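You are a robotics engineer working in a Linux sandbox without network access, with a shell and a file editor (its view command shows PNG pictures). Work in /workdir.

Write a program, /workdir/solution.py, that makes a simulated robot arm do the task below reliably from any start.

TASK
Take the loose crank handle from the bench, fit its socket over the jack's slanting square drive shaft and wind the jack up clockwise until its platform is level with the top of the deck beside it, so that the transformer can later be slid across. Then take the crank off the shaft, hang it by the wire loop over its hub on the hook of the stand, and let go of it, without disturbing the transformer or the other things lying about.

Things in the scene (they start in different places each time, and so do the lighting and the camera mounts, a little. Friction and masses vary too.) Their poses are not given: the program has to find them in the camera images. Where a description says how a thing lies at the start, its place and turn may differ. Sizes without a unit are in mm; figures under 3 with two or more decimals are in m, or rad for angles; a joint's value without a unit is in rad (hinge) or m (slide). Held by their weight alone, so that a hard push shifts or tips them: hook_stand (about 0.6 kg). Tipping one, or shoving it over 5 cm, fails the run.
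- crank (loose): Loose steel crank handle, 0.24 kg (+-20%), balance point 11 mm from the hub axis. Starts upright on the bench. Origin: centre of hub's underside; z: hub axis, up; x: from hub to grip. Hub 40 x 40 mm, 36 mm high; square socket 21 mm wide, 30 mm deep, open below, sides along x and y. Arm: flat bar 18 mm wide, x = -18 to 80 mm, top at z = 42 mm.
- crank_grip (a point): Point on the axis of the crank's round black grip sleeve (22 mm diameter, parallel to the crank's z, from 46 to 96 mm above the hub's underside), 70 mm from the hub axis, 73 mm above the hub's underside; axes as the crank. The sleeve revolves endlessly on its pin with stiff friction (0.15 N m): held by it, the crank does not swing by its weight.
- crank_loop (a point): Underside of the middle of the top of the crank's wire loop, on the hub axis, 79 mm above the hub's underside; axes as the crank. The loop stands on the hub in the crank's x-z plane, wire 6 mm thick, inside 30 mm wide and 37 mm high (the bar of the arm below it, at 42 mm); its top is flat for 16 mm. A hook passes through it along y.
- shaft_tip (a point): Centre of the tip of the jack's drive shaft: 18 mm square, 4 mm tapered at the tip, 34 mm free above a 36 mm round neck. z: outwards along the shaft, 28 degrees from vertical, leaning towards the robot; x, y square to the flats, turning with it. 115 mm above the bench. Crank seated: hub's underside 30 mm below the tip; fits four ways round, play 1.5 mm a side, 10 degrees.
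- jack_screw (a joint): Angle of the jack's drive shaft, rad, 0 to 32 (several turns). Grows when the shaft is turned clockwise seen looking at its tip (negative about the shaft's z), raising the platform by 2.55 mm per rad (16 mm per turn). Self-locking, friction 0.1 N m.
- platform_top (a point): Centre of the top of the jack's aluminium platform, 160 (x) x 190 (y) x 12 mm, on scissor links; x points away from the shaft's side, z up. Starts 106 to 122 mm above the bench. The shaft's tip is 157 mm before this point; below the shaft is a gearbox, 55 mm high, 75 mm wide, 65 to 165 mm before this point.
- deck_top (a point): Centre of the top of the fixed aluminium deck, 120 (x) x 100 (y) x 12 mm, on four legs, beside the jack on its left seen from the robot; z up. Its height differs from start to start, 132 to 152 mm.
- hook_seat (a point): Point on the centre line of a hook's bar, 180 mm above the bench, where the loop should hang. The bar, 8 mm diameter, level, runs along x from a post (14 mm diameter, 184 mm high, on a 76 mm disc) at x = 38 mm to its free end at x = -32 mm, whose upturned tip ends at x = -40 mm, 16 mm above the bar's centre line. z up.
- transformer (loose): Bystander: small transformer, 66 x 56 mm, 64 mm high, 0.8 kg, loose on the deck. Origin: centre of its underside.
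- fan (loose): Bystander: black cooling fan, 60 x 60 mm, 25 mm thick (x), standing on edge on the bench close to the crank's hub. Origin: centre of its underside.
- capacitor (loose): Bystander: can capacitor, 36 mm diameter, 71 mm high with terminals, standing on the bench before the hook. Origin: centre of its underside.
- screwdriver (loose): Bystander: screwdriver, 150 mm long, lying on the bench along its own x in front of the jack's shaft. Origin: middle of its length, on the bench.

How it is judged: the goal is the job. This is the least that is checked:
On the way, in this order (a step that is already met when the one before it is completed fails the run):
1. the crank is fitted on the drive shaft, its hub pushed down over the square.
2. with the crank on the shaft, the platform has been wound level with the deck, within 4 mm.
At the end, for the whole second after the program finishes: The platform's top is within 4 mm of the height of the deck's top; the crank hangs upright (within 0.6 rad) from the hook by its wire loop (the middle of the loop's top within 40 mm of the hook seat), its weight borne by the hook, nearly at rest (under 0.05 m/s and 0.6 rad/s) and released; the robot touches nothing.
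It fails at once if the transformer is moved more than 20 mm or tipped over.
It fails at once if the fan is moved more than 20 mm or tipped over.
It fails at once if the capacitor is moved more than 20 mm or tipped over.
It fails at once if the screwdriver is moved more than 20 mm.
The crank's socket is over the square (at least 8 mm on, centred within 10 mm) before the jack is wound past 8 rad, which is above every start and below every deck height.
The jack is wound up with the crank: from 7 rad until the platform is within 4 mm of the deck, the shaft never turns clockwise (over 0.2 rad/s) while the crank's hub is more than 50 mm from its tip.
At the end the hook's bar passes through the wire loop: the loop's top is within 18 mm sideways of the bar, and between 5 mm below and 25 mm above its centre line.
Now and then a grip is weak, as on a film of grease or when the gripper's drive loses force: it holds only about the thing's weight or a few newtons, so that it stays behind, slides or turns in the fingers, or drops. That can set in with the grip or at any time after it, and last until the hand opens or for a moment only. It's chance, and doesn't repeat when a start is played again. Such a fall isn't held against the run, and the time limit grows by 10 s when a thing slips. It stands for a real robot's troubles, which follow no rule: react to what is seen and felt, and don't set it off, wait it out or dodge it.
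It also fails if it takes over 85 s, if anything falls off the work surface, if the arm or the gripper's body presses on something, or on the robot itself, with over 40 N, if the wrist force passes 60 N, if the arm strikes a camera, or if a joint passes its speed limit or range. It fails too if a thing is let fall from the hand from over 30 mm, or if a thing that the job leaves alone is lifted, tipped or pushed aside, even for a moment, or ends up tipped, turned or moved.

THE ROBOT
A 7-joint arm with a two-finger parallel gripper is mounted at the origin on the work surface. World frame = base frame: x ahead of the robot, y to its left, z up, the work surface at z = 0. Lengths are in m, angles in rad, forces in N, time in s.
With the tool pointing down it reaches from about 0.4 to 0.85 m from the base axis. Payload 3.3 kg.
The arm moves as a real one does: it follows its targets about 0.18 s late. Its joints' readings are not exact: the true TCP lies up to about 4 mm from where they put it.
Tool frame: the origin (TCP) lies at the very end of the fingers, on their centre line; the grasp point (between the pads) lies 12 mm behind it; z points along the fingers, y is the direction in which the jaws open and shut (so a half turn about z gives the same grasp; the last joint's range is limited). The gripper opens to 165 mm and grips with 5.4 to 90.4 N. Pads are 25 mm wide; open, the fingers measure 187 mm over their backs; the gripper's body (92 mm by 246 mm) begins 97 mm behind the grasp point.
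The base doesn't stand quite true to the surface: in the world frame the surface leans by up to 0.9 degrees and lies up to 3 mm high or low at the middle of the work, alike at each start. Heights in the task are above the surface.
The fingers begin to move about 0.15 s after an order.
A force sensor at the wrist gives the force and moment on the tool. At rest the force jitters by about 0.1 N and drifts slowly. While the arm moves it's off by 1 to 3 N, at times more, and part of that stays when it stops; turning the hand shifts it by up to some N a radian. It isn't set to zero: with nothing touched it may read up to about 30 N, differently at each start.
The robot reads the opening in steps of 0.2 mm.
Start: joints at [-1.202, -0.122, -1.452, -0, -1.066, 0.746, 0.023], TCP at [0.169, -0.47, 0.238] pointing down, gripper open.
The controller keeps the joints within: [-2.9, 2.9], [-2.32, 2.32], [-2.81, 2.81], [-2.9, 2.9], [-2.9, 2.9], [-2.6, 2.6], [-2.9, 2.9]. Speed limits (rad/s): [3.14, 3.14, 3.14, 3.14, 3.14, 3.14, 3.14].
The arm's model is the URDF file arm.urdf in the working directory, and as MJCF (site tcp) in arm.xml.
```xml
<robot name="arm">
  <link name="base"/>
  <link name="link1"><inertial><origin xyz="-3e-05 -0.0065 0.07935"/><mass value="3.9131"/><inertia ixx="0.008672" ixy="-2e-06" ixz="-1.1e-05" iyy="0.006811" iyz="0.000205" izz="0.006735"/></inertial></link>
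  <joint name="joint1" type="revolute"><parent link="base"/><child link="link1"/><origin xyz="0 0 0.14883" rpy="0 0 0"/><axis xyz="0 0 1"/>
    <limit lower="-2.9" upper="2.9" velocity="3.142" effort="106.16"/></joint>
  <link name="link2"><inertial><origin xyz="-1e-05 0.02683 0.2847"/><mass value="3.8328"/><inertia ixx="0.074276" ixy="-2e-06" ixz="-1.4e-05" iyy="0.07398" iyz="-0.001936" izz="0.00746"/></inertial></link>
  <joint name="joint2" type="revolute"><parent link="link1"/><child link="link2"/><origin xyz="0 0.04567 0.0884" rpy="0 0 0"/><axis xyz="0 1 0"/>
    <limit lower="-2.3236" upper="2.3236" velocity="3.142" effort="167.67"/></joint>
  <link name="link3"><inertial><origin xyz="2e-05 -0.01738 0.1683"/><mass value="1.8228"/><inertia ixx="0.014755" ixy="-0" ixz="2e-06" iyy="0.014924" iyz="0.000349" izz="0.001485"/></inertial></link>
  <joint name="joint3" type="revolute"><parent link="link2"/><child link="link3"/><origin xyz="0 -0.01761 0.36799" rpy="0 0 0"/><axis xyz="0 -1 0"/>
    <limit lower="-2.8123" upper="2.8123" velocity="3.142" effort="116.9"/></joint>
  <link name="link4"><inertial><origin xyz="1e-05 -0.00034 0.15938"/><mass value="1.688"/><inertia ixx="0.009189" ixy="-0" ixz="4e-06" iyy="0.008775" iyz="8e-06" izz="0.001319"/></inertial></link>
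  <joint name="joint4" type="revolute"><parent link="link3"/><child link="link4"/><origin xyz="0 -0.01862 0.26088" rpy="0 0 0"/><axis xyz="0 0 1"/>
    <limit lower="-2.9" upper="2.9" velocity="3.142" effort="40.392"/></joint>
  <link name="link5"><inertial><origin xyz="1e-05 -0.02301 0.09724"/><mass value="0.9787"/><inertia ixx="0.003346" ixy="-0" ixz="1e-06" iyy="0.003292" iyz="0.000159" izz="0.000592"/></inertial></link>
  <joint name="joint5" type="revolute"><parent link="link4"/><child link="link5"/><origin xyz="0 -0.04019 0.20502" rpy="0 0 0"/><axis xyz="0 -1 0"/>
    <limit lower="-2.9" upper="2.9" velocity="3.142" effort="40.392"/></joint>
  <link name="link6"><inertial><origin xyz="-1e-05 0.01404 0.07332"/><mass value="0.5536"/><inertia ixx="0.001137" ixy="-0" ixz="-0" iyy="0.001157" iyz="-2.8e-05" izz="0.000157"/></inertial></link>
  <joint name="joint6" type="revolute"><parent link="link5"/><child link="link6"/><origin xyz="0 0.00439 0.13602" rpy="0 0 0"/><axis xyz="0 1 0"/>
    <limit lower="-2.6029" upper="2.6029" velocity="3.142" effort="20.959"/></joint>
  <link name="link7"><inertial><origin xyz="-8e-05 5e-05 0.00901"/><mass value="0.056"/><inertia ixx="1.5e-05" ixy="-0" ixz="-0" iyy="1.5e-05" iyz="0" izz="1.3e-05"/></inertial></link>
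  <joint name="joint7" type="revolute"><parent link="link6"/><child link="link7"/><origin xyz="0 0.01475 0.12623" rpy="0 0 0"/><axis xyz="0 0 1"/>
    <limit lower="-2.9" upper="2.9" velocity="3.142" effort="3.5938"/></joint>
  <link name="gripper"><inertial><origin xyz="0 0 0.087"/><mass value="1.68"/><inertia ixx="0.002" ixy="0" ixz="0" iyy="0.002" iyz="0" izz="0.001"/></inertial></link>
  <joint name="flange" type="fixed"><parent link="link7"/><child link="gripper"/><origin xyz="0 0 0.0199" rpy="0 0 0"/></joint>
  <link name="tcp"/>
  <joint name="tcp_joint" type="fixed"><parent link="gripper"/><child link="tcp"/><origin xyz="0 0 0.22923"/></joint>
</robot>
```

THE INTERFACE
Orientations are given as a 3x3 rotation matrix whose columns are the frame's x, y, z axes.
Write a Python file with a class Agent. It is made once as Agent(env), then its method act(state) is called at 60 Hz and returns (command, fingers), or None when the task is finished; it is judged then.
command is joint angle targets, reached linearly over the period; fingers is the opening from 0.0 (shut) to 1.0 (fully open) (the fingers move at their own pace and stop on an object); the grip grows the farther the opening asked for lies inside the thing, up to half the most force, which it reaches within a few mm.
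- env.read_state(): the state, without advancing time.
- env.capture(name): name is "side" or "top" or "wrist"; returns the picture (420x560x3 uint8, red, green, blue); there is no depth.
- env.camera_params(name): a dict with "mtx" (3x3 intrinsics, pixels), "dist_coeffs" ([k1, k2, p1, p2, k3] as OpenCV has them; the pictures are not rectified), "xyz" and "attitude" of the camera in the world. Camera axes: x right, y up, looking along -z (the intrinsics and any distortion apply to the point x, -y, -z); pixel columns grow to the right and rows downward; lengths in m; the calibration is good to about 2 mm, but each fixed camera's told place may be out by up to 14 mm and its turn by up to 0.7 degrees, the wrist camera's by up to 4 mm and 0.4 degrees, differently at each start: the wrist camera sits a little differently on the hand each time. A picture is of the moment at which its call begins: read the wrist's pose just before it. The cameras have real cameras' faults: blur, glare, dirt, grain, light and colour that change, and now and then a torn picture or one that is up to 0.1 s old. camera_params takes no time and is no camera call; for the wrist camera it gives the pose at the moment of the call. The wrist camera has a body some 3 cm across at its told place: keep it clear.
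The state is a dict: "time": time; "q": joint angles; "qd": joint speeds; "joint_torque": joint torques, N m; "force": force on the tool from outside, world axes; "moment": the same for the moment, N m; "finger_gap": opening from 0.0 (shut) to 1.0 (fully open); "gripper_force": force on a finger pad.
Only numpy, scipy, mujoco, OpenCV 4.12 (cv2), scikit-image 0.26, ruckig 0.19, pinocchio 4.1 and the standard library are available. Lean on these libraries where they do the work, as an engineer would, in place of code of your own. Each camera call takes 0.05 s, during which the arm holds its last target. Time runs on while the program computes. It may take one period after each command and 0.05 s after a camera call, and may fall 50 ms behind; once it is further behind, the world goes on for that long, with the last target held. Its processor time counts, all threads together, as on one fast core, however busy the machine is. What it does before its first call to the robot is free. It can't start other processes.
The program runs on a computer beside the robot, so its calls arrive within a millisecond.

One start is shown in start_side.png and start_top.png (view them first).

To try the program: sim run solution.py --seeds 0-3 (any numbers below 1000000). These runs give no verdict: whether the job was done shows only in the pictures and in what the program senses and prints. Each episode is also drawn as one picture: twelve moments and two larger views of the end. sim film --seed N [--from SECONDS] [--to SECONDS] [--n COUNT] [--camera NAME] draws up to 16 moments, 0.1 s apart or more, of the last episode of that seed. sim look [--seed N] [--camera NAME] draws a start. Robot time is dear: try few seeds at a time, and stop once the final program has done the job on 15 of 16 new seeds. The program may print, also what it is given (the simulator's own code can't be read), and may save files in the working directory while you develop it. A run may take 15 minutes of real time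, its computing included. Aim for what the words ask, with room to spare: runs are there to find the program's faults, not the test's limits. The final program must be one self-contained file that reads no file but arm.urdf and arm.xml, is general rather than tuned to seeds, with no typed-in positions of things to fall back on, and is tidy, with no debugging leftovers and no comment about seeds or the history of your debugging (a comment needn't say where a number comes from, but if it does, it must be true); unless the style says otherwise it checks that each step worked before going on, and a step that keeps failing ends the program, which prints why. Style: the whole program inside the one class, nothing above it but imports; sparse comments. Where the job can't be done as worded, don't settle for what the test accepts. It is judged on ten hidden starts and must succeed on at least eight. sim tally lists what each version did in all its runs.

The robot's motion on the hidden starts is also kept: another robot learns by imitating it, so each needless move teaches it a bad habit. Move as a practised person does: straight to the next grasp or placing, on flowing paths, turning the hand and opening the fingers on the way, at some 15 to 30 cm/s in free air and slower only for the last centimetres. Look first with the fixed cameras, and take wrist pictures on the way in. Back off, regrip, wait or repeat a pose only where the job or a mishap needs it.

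View /workdir/start_side.png

View /workdir/start_top.png

```bash
cd /workdir; ls -la; cat arm.xml; sim --help; nproc; python -V
```

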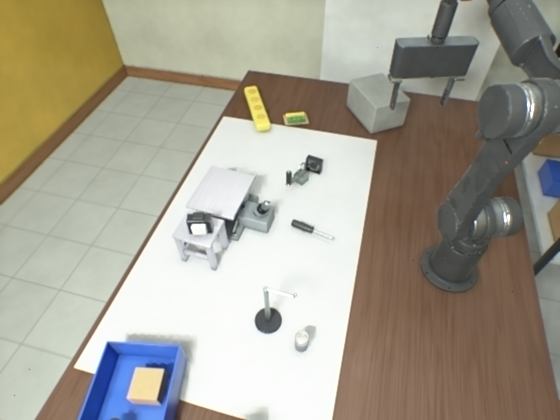

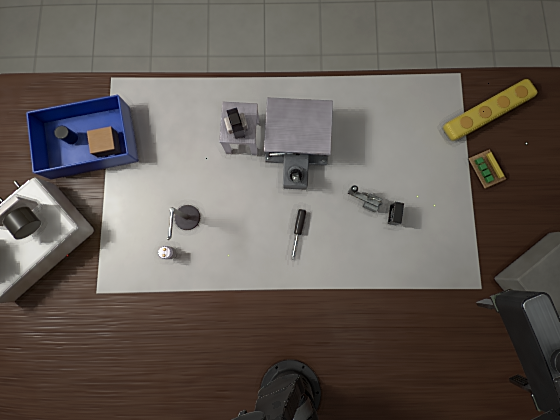

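```text
total 484
drwxr-xr-x  3 agent agent   4096 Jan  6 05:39 .
drwxr-xr-x 23 root  root    4096 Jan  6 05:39 ..
-rw-r--r--  1 agent agent   3474 Jan  1  1970 arm.urdf
-rw-r--r--  1 agent agent   2413 Jan  1  1970 arm.xml
drwxr-xr-x  2 agent agent   4096 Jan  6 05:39 pics
-rw-r--r--  1 agent agent 231757 Jan  1  1970 start_side.png
-rw-r--r--  1 agent agent 238995 Jan  1  1970 start_top.png
<mujoco model="arm">
  <compiler angle="radian" eulerseq="XYZ"/>
  <worldbody>
    <body name="link1" pos="0 0 0.14883" euler="0 0 0">
      <joint name="joint1" axis="0 0 1" range="-2.9 2.9" armature="0.672"/>
      <inertial pos="-3e-05 -0.0065 0.07935" mass="3.9131" fullinertia="0.008672 0.006811 0.006735 -2e-06 -1.1e-05 0.000205"/>
      <body name="link2" pos="0 0.04567 0.0884" euler="0 0 0">
        <joint name="joint2" axis="0 1 0" range="-2.3236 2.3236" armature="1.05"/>
        <inertial pos="-1e-05 0.02683 0.2847" mass="3.8328" fullinertia="0.074276 0.07398 0.00746 -2e-06 -1.4e-05 -0.001936"/>
        <body name="link3" pos="0 -0.01761 0.36799" euler="0 0 0">
          <joint name="joint3" axis="0 -1 0" range="-2.8123 2.8123" armature="0.514"/>
          <inertial pos="2e-05 -0.01738 0.1683" mass="1.8228" fullinertia="0.014755 0.014924 0.001485 -0 2e-06 0.000349"/>
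          <body name="link4" pos="0 -0.01862 0.26088" euler="0 0 0">
            <joint name="joint4" axis="0 0 1" range="-2.9 2.9" armature="0.079"/>
            <inertial pos="1e-05 -0.00034 0.15938" mass="1.688" fullinertia="0.009189 0.008775 0.001319 -0 4e-06 8e-06"/>
            <body name="link5" pos="0 -0.04019 0.20502" euler="0 0 0">
              <joint name="joint5" axis="0 -1 0" range="-2.9 2.9" armature="0.0869"/>
              <inertial pos="1e-05 -0.02301 0.09724" mass="0.9787" fullinertia="0.003346 0.003292 0.000592 -0 1e-06 0.000159"/>
              <body name="link6" pos="0 0.00439 0.13602" euler="0 0 0">
                <joint name="joint6" axis="0 1 0" range="-2.6029 2.6029" armature="0.0418"/>
                <inertial pos="-1e-05 0.01404 0.07332" mass="0.5536" fullinertia="0.001137 0.001157 0.000157 -0 -0 -2.8e-05"/>
                <body name="link7" pos="0 0.01475 0.12623" euler="0 0 0">
                  <joint name="joint7" axis="0 0 1" range="-2.9 2.9" armature="0.0065"/>
                  <inertial pos="-8e-05 5e-05 0.00901" mass="0.056" fullinertia="1.5e-05 1.5e-05 1.3e-05 -0 -0 0"/>
                  <body name="gripper" pos="0 0 0.0199" euler="0 0 0">
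                    <inertial pos="0 0 0.087" mass="1.68" diaginertia="0.002 0.002 0.001"/>
                    <site name="tcp" pos="0 0 0.22923"/>
                  </body>
                </body>
              </body>
            </body>
          </body>
        </body>
      </body>
    </body>
  </worldbody>
</mujoco>usage: sim [-h] {run,look,film,tally} ...

positional arguments:
  {run,look,film,tally}

options:
  -h, --help            show this help message and exit
4
Python 3.13.15
```

```bash
cd /workdir; sim run --help; sim look --help; sim film --help; sim tally --help; ls pics; sim look --seed 1 --camera wrist; sim look --seed 1; ls pics
```

```text
usage: sim run [-h] [--seeds SEEDS] [--film] program

positional arguments:
  program

options:
  -h, --help     show this help message and exit
  --seeds SEEDS
  --film
usage: sim look [-h] [--seed SEED] [--camera CAMERA]

options:
  -h, --help       show this help message and exit
  --seed SEED
  --camera CAMERA
usage: sim film [-h] [--seed SEED] [--from START] [--to STOP] [--n N]
                [--camera CAMERA]

options:
  -h, --help       show this help message and exit
  --seed SEED
  --from START
  --to STOP
  --n N
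  --camera CAMERA
usage: sim tally [-h] [program]

positional arguments:
  program

options:
  -h, --help  show this help message and exit
picture: /workdir/pics/look_1.png
picture: /workdir/pics/look_2.png
look_1.png
look_2.png
```

View /workdir/pics/look_1.png

View /workdir/pics/look_2.png

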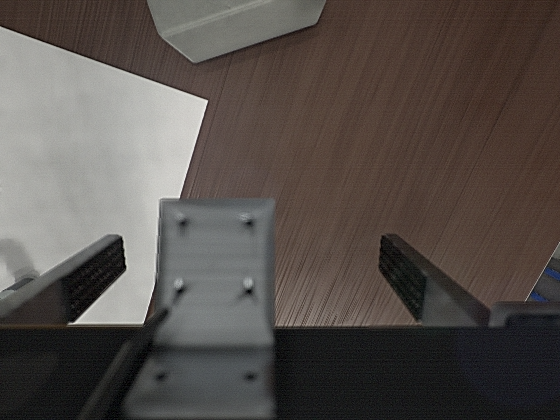

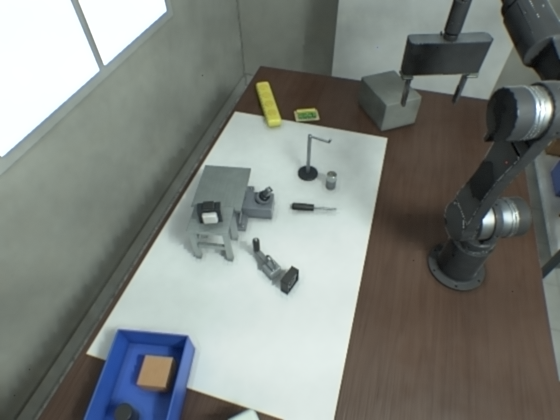

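```bash
mkdir -p /workdir/dev/d0 && cd /workdir && cat > dev/probe0.py <<'E'
import numpy as np, pickle, time, os
class Agent:
    def __init__(s, env):
        s.env=env
    def act(s, st):
        e=s.env
        out={'st':st}
        for n in ['top','side','wrist']:
            p=e.camera_params(n); out[n]=(p,[e.capture(n) for _ in range(3)])
            print(n,p)
        print(st, e.read_state()['time'])
        k=len(os.listdir('/workdir/dev/d0'))
        pickle.dump(out,open(f'/workdir/dev/d0/{k}.pkl','wb'))
        return None
E
time sim run dev/probe0.py --seeds 0-1; ls dev/d0 pics
```

```text
seed 0: ran (1.75 s)
  peaks (forces smoothed over 0.04 s; joint_speed as a share of its limit): {'wrist_N': 0.06, 'joint_speed': 0.0}
  printed:
    top {'mtx': array([[419.3   ,   0.    , 281.1625],
           [  0.    , 419.3   , 184.3   ],
           [  0.    ,   0.    ,   1.    ]]), 'dist_coeffs': array([ 0.16, -0.22,  0.  ,  0.  ,  0.  ]), 'xyz': array([0.33388542, 0.01080923, 1.2468061 ]), 'attitude': array([[-0.01298308,  0.98140338, -0.19151724],
           [-0.99988809, -0.01416623, -0.00480978],
           [-0.00743341,  0.19143336,  0.98147746]])}
    side {'mtx': array([[384.80166667,   0.        , 279.5       ],
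           [  0.        , 384.80166667, 209.5       ],
           [  0.        ,   0.        ,   1.        ]]), 'dist_coeffs': array([-0.05,  0.06,  0.  ,  0.  ,  0.  ]), 'xyz': array([0.32702645, 0.71133271, 0.99545572]), 'attitude': array([[-0.94579241,  0.2616392 , -0.1924101 ],
           [-0.32425683, -0.7273814 ,  0.60479237],
           [ 0.01828187,  0.63439832,  0.77279011]])}
    wrist {'mtx': array([[341.7925 ,   0.     , 272.43875],
           [  0.     , 340.87375, 209.26375],
           [  0.     ,   0.     ,   1.     ]]), 'dist_coeffs': array([-0.05347,  0.06018,  0.00025,  0.00041, -0.01989]), 'xyz': array([ 0.18547245, -0.54729338,  0.44508625]), 'attitude': array([[-0.940764  ,  0.3289648 ,  0.08212949],
           [-0.33905878, -0.91167034, -0.23215584],
           [-0.00149608, -0.24625059,  0.96920504]])}
    {'time': 0.0, 'q': array([-1.20193172e+00, -1.20147559e-01, -1.45447056e+00,  3.89268650e-05,
           -1.06708682e+00,  7.45511317e-01,  2.32436943e-02]), 'qd': array([-0.00230984, -0.0004454 , -0.00273431,  0.00023098,  0.00133034,
            0.00397087,  0.00061392]), 'joint_torque': array([ 1.12119403e+00, -2.22222695e+01,  2.65682053e+01, -1.60716288e+00,
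            2.51106335e+00,  3.03575296e-02,  1.05736593e-02]), 'force': array([  4.20605972,   8.10559766, -13.57825038]), 'moment': array([ 0.2753975 , -0.27744374, -0.08360355]), 'gripper_force': 0.0, 'finger_gap': 0.9996732026143791} 0.45
seed 1: ran (1.75 s)
  peaks (forces smoothed over 0.04 s; joint_speed as a share of its limit): {'wrist_N': 0.06, 'joint_speed': 0.0}
  printed:
    top {'mtx': array([[419.3   ,   0.    , 281.1625],
           [  0.    , 419.3   , 184.3   ],
           [  0.    ,   0.    ,   1.    ]]), 'dist_coeffs': array([ 0.16, -0.22,  0.  ,  0.  ,  0.  ]), 'xyz': array([0.30653868, 0.0242753 , 1.26172775]), 'attitude': array([[-0.04095089,  0.97889741, -0.20020712],
           [-0.99889758, -0.04471201, -0.01429883],
           [-0.02294875,  0.19940086,  0.97964925]])}
    side {'mtx': array([[384.80166667,   0.        , 279.5       ],
           [  0.        , 384.80166667, 209.5       ],
           [  0.        ,   0.        ,   1.        ]]), 'dist_coeffs': array([-0.05,  0.06,  0.  ,  0.  ,  0.  ]), 'xyz': array([0.32687207, 0.72469835, 1.01095068]), 'attitude': array([[-0.95818053,  0.21555126, -0.18822256],
           [-0.28600803, -0.74309082,  0.6049921 ],
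           [-0.00945965,  0.63352482,  0.77366454]])}
    wrist {'mtx': array([[341.7925 ,   0.     , 272.43875],
           [  0.     , 340.87375, 209.26375],
           [  0.     ,   0.     ,   1.     ]]), 'dist_coeffs': array([-0.05347,  0.06018,  0.00025,  0.00041, -0.01989]), 'xyz': array([ 0.18547108, -0.54729372,  0.44508627]), 'attitude': array([[-0.940764  ,  0.3289648 ,  0.08212949],
           [-0.33905878, -0.91167034, -0.23215584],
           [-0.00149608, -0.24625059,  0.96920504]])}
    {'time': 0.0, 'q': array([-1.20192878e+00, -1.20144863e-01, -1.45447466e+00,  3.59985978e-05,
           -1.06708598e+00,  7.45519099e-01,  2.32378795e-02]), 'qd': array([-0.00195835,  0.00044724,  0.00185149,  0.00231034,  0.00163206,
            0.00214639,  0.00130255]), 'joint_torque': array([ 1.12271153e+00, -2.22109779e+01,  2.65736336e+01, -1.59372142e+00,
            2.52112182e+00,  3.46943182e-02,  1.03968622e-02]), 'force': array([ 1.21301168, -7.71193729, -3.50092091]), 'moment': array([-0.09061744, -0.02258959, -0.01009631]), 'gripper_force': 0.0, 'finger_gap': 0.9996732026143791} 0.45
2 run
dev/d0:
0.pkl
1.pkl

pics:
look_1.png
look_2.png

real	0m7.966s
user	0m0.042s
sys	0m0.011s
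```

```bash
cd /workdir && cat > dev/v.py <<'E'
import pickle,cv2,numpy as np,mujoco
m=mujoco.MjModel.from_xml_path('arm.xml');d=mujoco.MjData(m)
rows=[]
for k in range(2):
    o=pickle.load(open(f'dev/d0/{k}.pkl','rb'))
    d.qpos[:]=o['st']['q'];mujoco.mj_kinematics(m,d)
    R=d.site_xmat[0].reshape(3,3);p=d.site_xpos[0]
    print(p,R); c=o['wrist'][0]
    print('cam in tool',R.T@(c['xyz']-p),R.T@c['attitude'])
    a=cv2.resize(o['top'][1][0][70:300,110:450],None,fx=3,fy=3,interpolation=cv2.INTER_CUBIC)
    b=cv2.resize(o['side'][1][0][130:360,150:380],None,fx=3,fy=3,interpolation=cv2.INTER_CUBIC)
    rows.append(np.hstack([a,b]))
cv2.imwrite('dev/a.png',np.vstack(rows)[...,::-1])
E
python dev/v.py
```

View /workdir/dev/a.png

```text
[ 0.16894707 -0.46920329  0.23592752] [[-3.38792139e-01  9.40859342e-01 -1.89357999e-03]
 [ 9.40846084e-01  3.38797419e-01  4.99546561e-03]
 [ 5.34157050e-03 -8.91428456e-05 -9.99985730e-01]]
cam in tool [-0.07795205 -0.01092871 -0.20957716] [[-2.86667610e-04 -9.70507523e-01 -2.41070665e-01]
 [-9.99998705e-01  6.60000968e-04 -1.46790430e-03]
 [ 1.58371904e-03  2.41069932e-01 -9.70506455e-01]]
[ 0.16894847 -0.46920705  0.23593094] [[-3.38784586e-01  9.40862077e-01 -1.88595621e-03]
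 [ 9.40848881e-01  3.38789825e-01  4.98367235e-03]
 [ 5.32789108e-03 -8.60084141e-05 -9.99985803e-01]]
cam in tool [-0.07795115 -0.01092606 -0.20957266] [[-2.94701036e-04 -9.70504220e-01 -2.41083952e-01]
 [-9.99998708e-01  6.67052460e-04 -1.46287867e-03]
 [ 1.58054557e-03  2.41083210e-01 -9.70503162e-01]]
```

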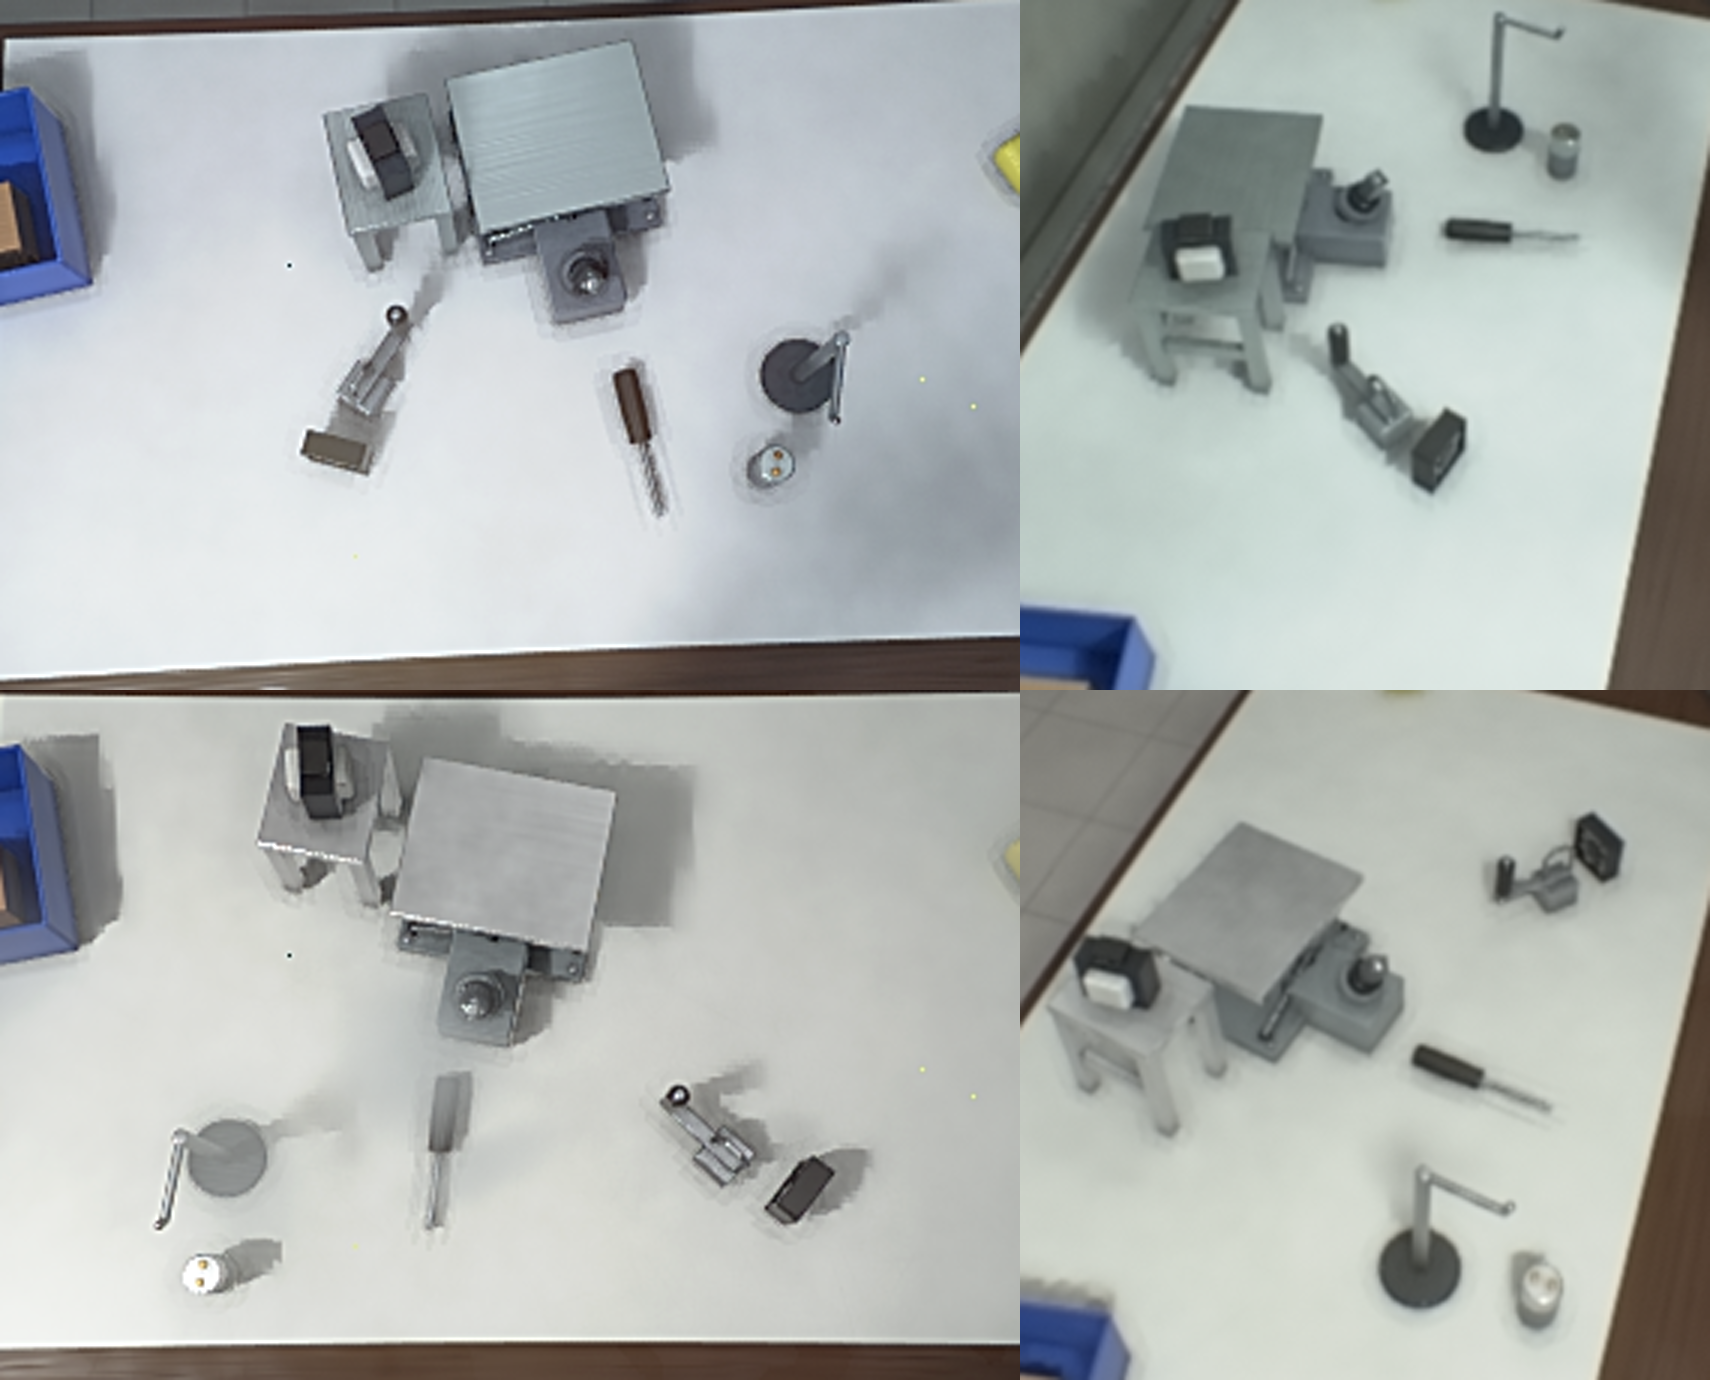

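```bash
cd /workdir && rm dev/d0/* && cat > dev/probe0.py <<'E'
import numpy as np, pickle
class Agent:
    def __init__(s, env):
        s.env=env
    def act(s, st):
        e=s.env
        out={'st':st}
        for n in ['top','side','wrist']:
            p=e.camera_params(n); out[n]=(p,[e.capture(n) for _ in range(2)])
        k='%05d'%(int(abs(out['top'][0]['xyz'][0])*1e7)%100000)
        print(k)
        pickle.dump(out,open(f'/workdir/dev/d0/{k}.pkl','wb'))
        return None
E
sim run dev/probe0.py --seeds 0-19 > dev/o.txt; python - <<'E'
import re,os
t=open('/workdir/dev/o.txt').read()
for s,k in re.findall(r'seed (\d+):.*?printed:\s+(\d+)',t,re.S):
    os.rename(f'/workdir/dev/d0/{k}.pkl',f'/workdir/dev/d0/s{s}.pkl')
import pickle,cv2,numpy as np
O=[pickle.load(open(f'/workdir/dev/d0/s{s}.pkl','rb')) for s in range(20)]
def grid(L,n): return np.vstack([np.hstack(L[i:i+n]) for i in range(0,len(L),n)])[...,::-1]
cv2.imwrite('/workdir/dev/a.png',grid([o['top'][1][0][50:320,70:500] for o in O],4))
cv2.imwrite('/workdir/dev/b.png',grid([o['side'][1][0][90:390,110:420] for o in O],5))
cv2.imwrite('/workdir/dev/c.png',grid([o['wrist'][1][0] for o in O[:9]],3))
E
```

View /workdir/dev/a.png

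View /workdir/dev/b.png

View /workdir/dev/c.png

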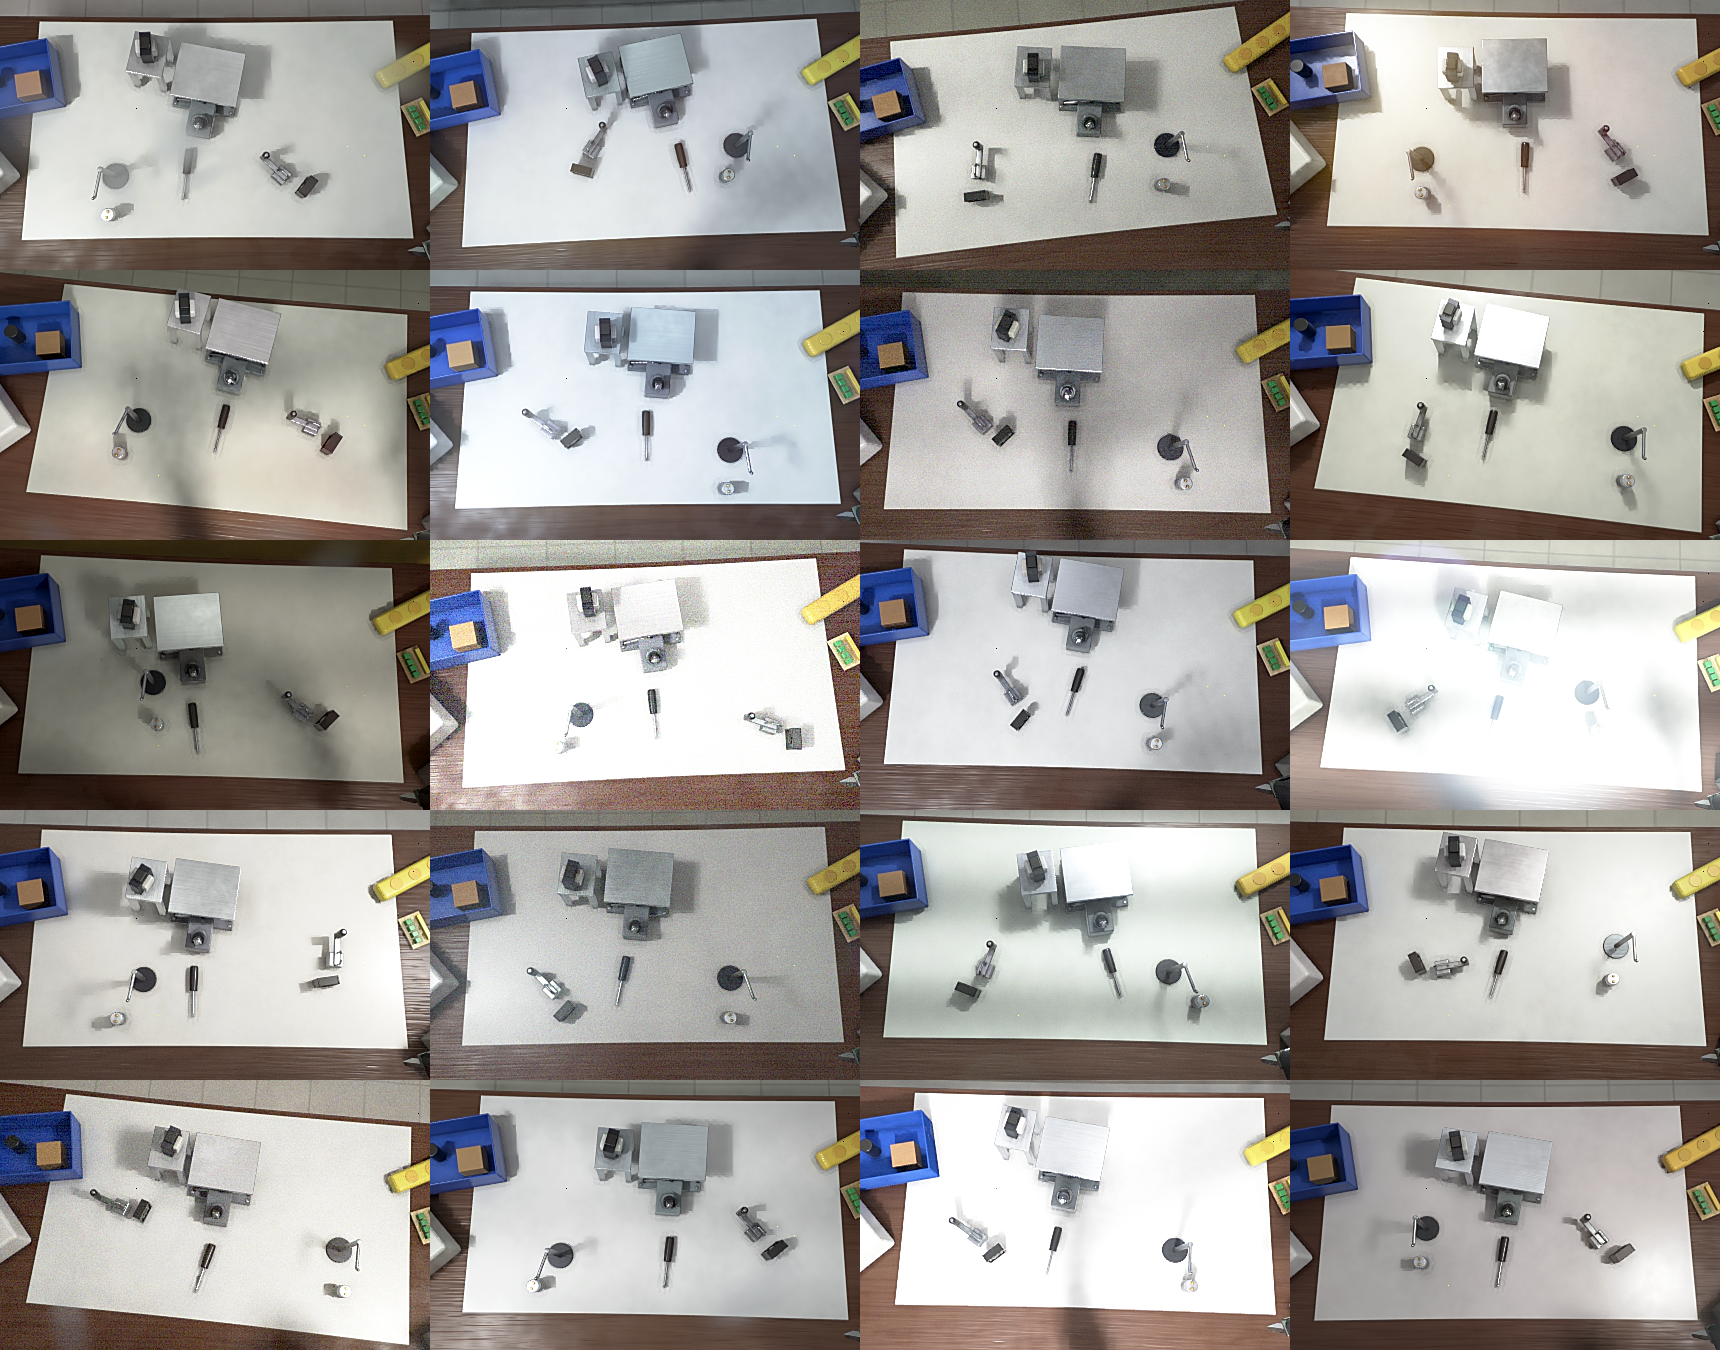

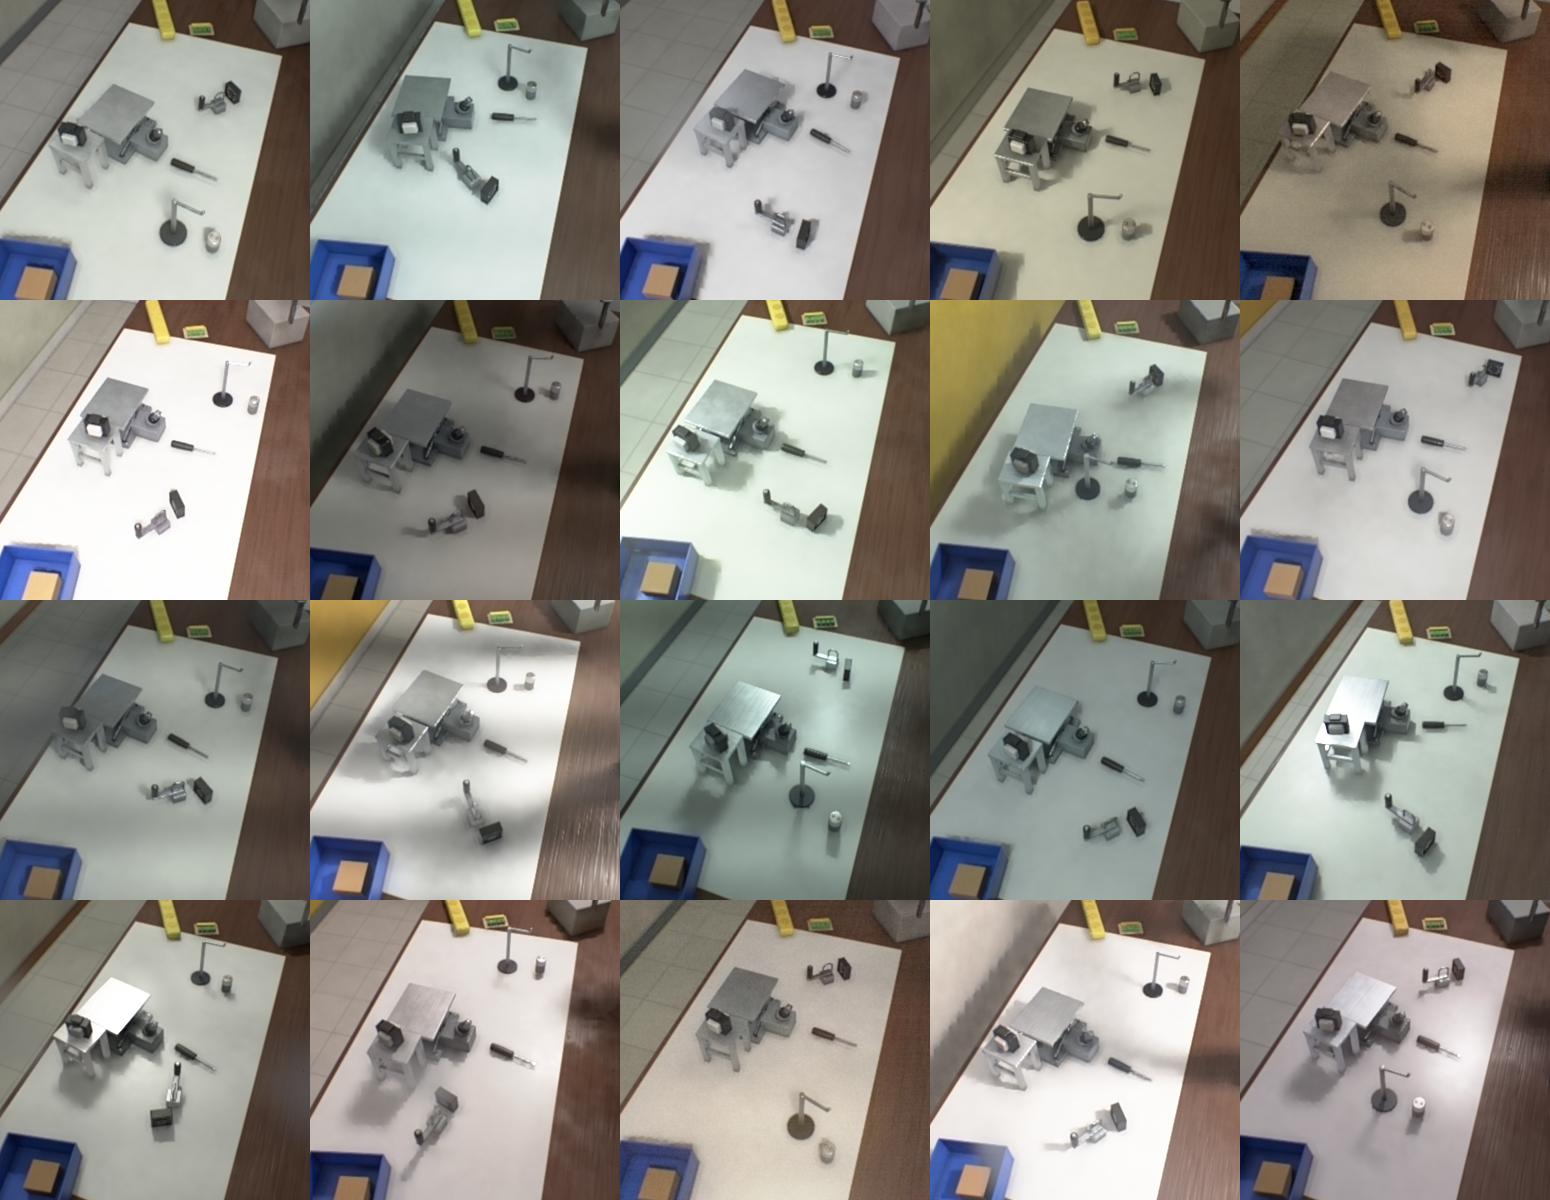

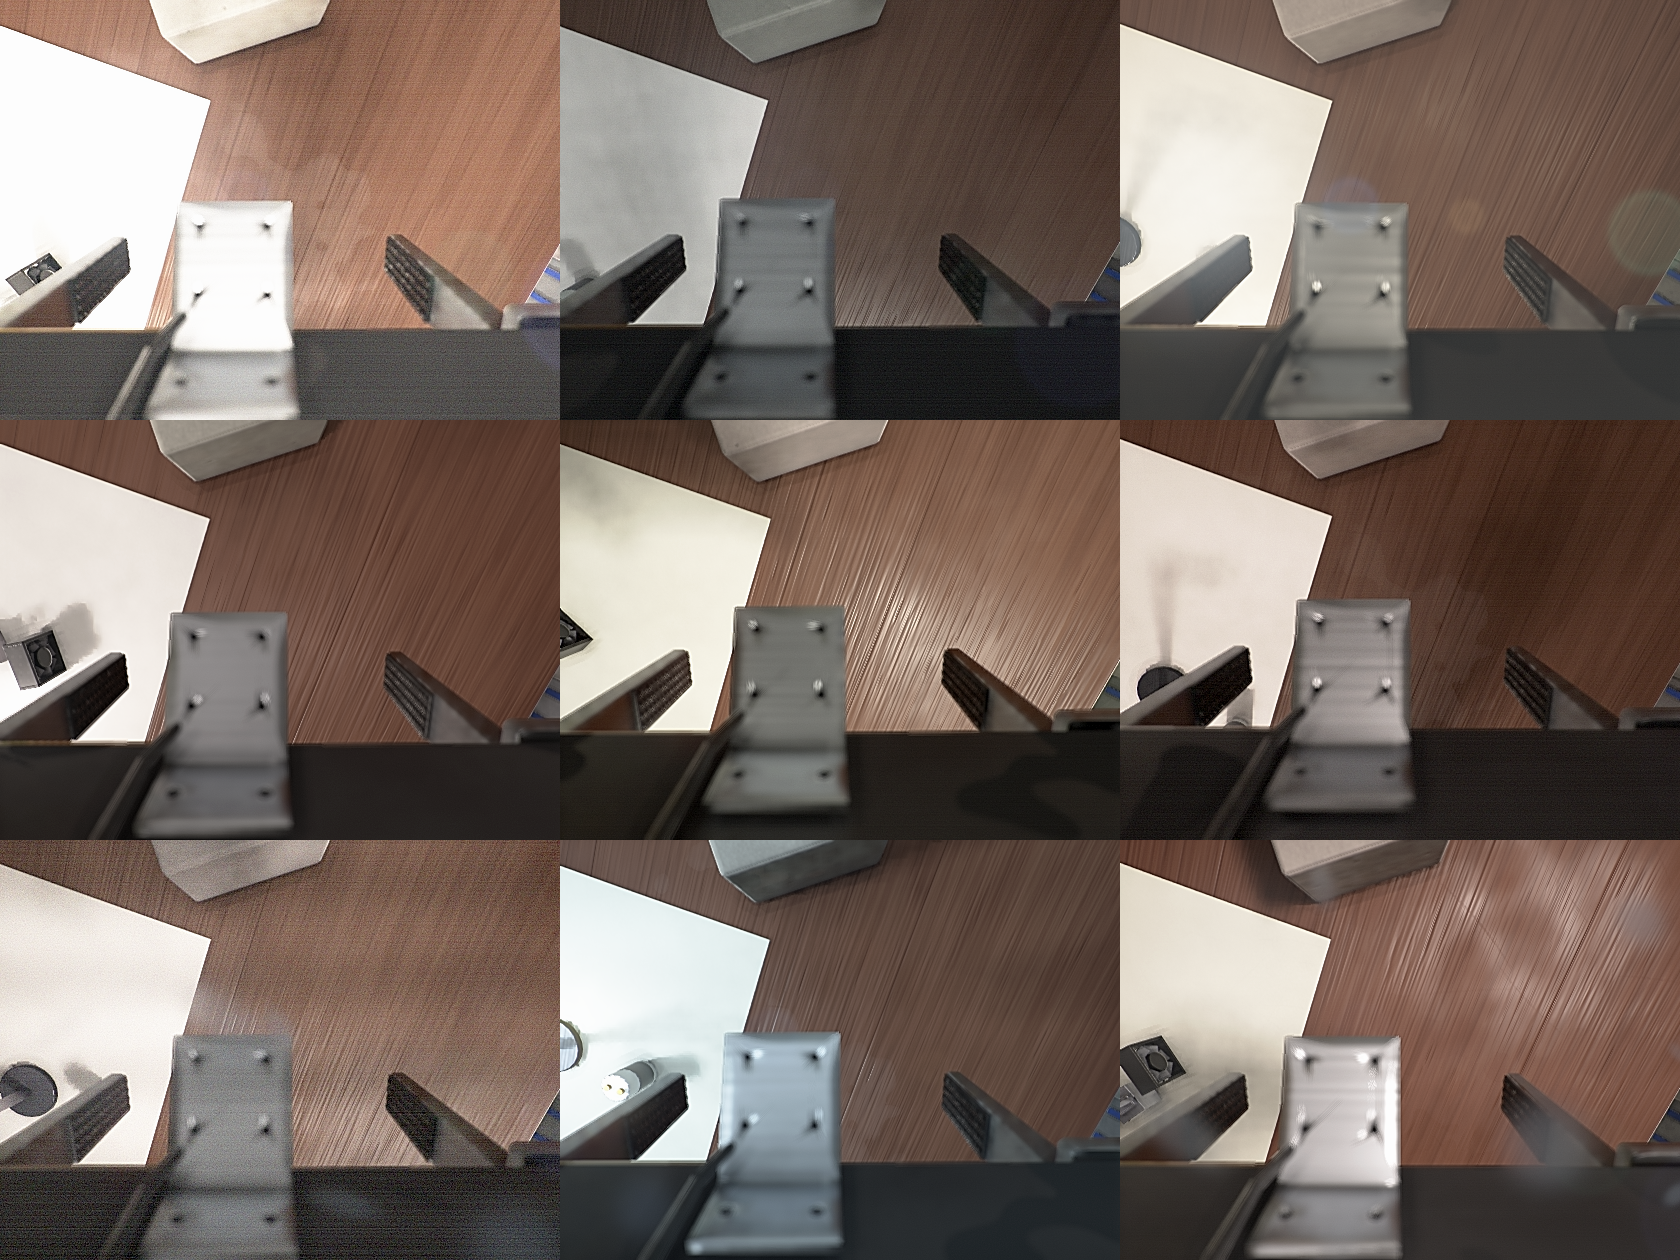

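```bash
cd /workdir && cat > dev/u.py <<'E'
import pickle,cv2,numpy as np
def load(s): return pickle.load(open(f'/workdir/dev/d0/s{s}.pkl','rb'))
def back(c,uv,z):
    n=cv2.undistortPoints(np.array([[uv]],float),c['mtx'],c['dist_coeffs'])[0,0]
    d=c['attitude']@np.array([n[0],-n[1],-1]); return c['xyz']+d*(z-c['xyz'][2])/d[2]
def grid(L,n):
    L=list(L)
    while len(L)%n: L.append(np.zeros_like(L[0]))
    return np.vstack([np.hstack(L[i:i+n]) for i in range(0,len(L),n)])[...,::-1]
E
cat > dev/probe1.py <<'E'
import numpy as np, pickle, mujoco, cv2
from scipy.spatial.transform import Rotation as Ro
PIX={33388:((266,155),(199,124),(96,183))}
def back(c,uv,z):
    n=cv2.undistortPoints(np.array([[uv]],float),c['mtx'],c['dist_coeffs'])[0,0]
    d=c['attitude']@np.array([n[0],-n[1],-1]); return c['xyz']+d*(z-c['xyz'][2])/d[2]
class Agent:
    def __init__(s, env):
        s.env=env; s.m=mujoco.MjModel.from_xml_path('arm.xml'); s.d=mujoco.MjData(s.m); s.g=s.run(); s.log=[]; s.pics=[]; s.f=1.
    def fk(s,q):
        s.d.qpos[:]=q; mujoco.mj_kinematics(s.m,s.d); mujoco.mj_comPos(s.m,s.d)
        return s.d.site_xpos[0].copy(), s.d.site_xmat[0].reshape(3,3).copy()
    def ik(s,p,R,q):
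        q=q.copy(); J=np.zeros((7,7)); J[6,4:6]=1
        for i in range(4):
            a,B=s.fk(q); mujoco.mj_jacSite(s.m,s.d,J[:3],J[3:6],0)
            e=np.r_[p-a,Ro.from_matrix(R@B.T).as_rotvec(),-.32-q[4]-q[5]]
            q+=np.linalg.solve(J.T@J+1e-6*np.eye(7),J.T@e)
        return q
    def go(s,p,R,T,snaps=(),rest=.6):
        p0,R0=s.fk(s.q); w=Ro.from_matrix(R@R0.T).as_rotvec(); t0=s.st['time']; snaps=list(snaps)
        while s.st['time']<t0+T+rest:
            u=min(1,(s.st['time']+1/60-t0)/T); b=u**3*(10-15*u+6*u*u)
            s.q=s.ik(p0+b*(p-p0),Ro.from_rotvec(b*w).as_matrix()@R0,s.q); yield
            if snaps and u>snaps[0]: snaps.pop(0); s.snap()
        s.snap(); print(s.q.round(2))
    def snap(s):
        st=s.env.read_state(); c=s.env.camera_params('wrist'); s.pics.append((st,c,s.env.capture('wrist'))); s.st=s.env.read_state()
    def run(s):
        s.q=s.st['q'].copy(); c=s.env.camera_params('top')
        s.fixed={n:(s.env.camera_params(n),s.env.capture(n)) for n in('top','side')}; s.snap()
        k=int(c['xyz'][0]*1e5)
        g,t,h=[back(c,np.add(u,(70,50)),z) for u,z in zip(PIX[k],(.096,.115,.18))]
        def R(yaw,tilt=0,az=0): return Ro.from_euler('ZYZ',[az,-tilt,yaw-az]).as_matrix()@np.diag([-1,1,-1.])
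        s.f=.35
        yield from s.go(g+[-.05,0,.10],R(0),2,(.5,.7,.85))
        yield from s.go(g+[-.06,-.02,.03],R(0),1)
        yield from s.go(g+[0,0,.025],R(-2.3),2.0)
        yield from s.go(t+[-.12,0,.08],R(0,.49),2.5,(.7,))
        yield from s.go(t+[-.08,0,.0],R(0,.49),1)
        yield from s.go(t+[-.07,0,.04],R(0,0),1.5)
        yield from s.go(t+[0.03,0.05,.12],R(0,.2),1.5)
        yield from s.go(h+[-.08,0,.08],R(0,0),2)
        yield from s.go(h+[0,-.08,.04],R(1.57,0),2)
        pickle.dump((s.log,s.pics,s.fixed),open(f'/workdir/dev/p1_{k}.pkl','wb'))
    def act(s, st):
        s.st=st
        try: next(s.g)
        except StopIteration: return None
        s.log.append((s.st,s.q.copy(),s.f))
        return s.q,s.f
E
python - <<'E'
import sys; sys.path.insert(0,'dev')
from u import *
for s in (0,2,5): print(int(load(s)['top'][0]['xyz'][0]*1e5))
E
sed -i "s/PIX={/PIX={$(python -c "
import sys; sys.path.insert(0,'dev')
from u import *
print(int(load(5)['top'][0]['xyz'][0]*1e5))"):((96,142),(230,114),(320,183)),/" dev/probe1.py; sim run dev/probe1.py --seeds 0
```

```text
33388
32503
32060
seed 0: ran (22.83 s)
  peaks (forces smoothed over 0.04 s; joint_speed as a share of its limit): {'wrist_N': 3.12, 'joint_speed': 0.69}
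  printed:
    [-0.27 -0.22 -1.62 -0.   -1.03  0.71 -0.27]
    [-0.31 -0.23 -1.77 -0.   -0.96  0.64 -0.31]
    [-0.24 -0.08 -1.65  0.   -0.95  0.63  2.06]
    [ 0.25 -0.84 -2.16 -0.12 -0.83  0.51  0.25]
    [ 0.22 -0.71 -2.25 -0.11 -0.72  0.4   0.24]
    [ 0.12 -0.09 -1.58  0.   -0.98  0.66  0.12]
    [ 0.21 -0.02 -1.4  -0.04 -0.94  0.62  0.21]
    [ 0.76 -0.22 -1.5   0.   -1.09  0.77  0.76]
    [ 0.52 -0.19 -1.54 -0.   -1.05  0.73 -1.05]
seed 0 drawn, picture: /workdir/pics/film_23_0.png
1 run
```

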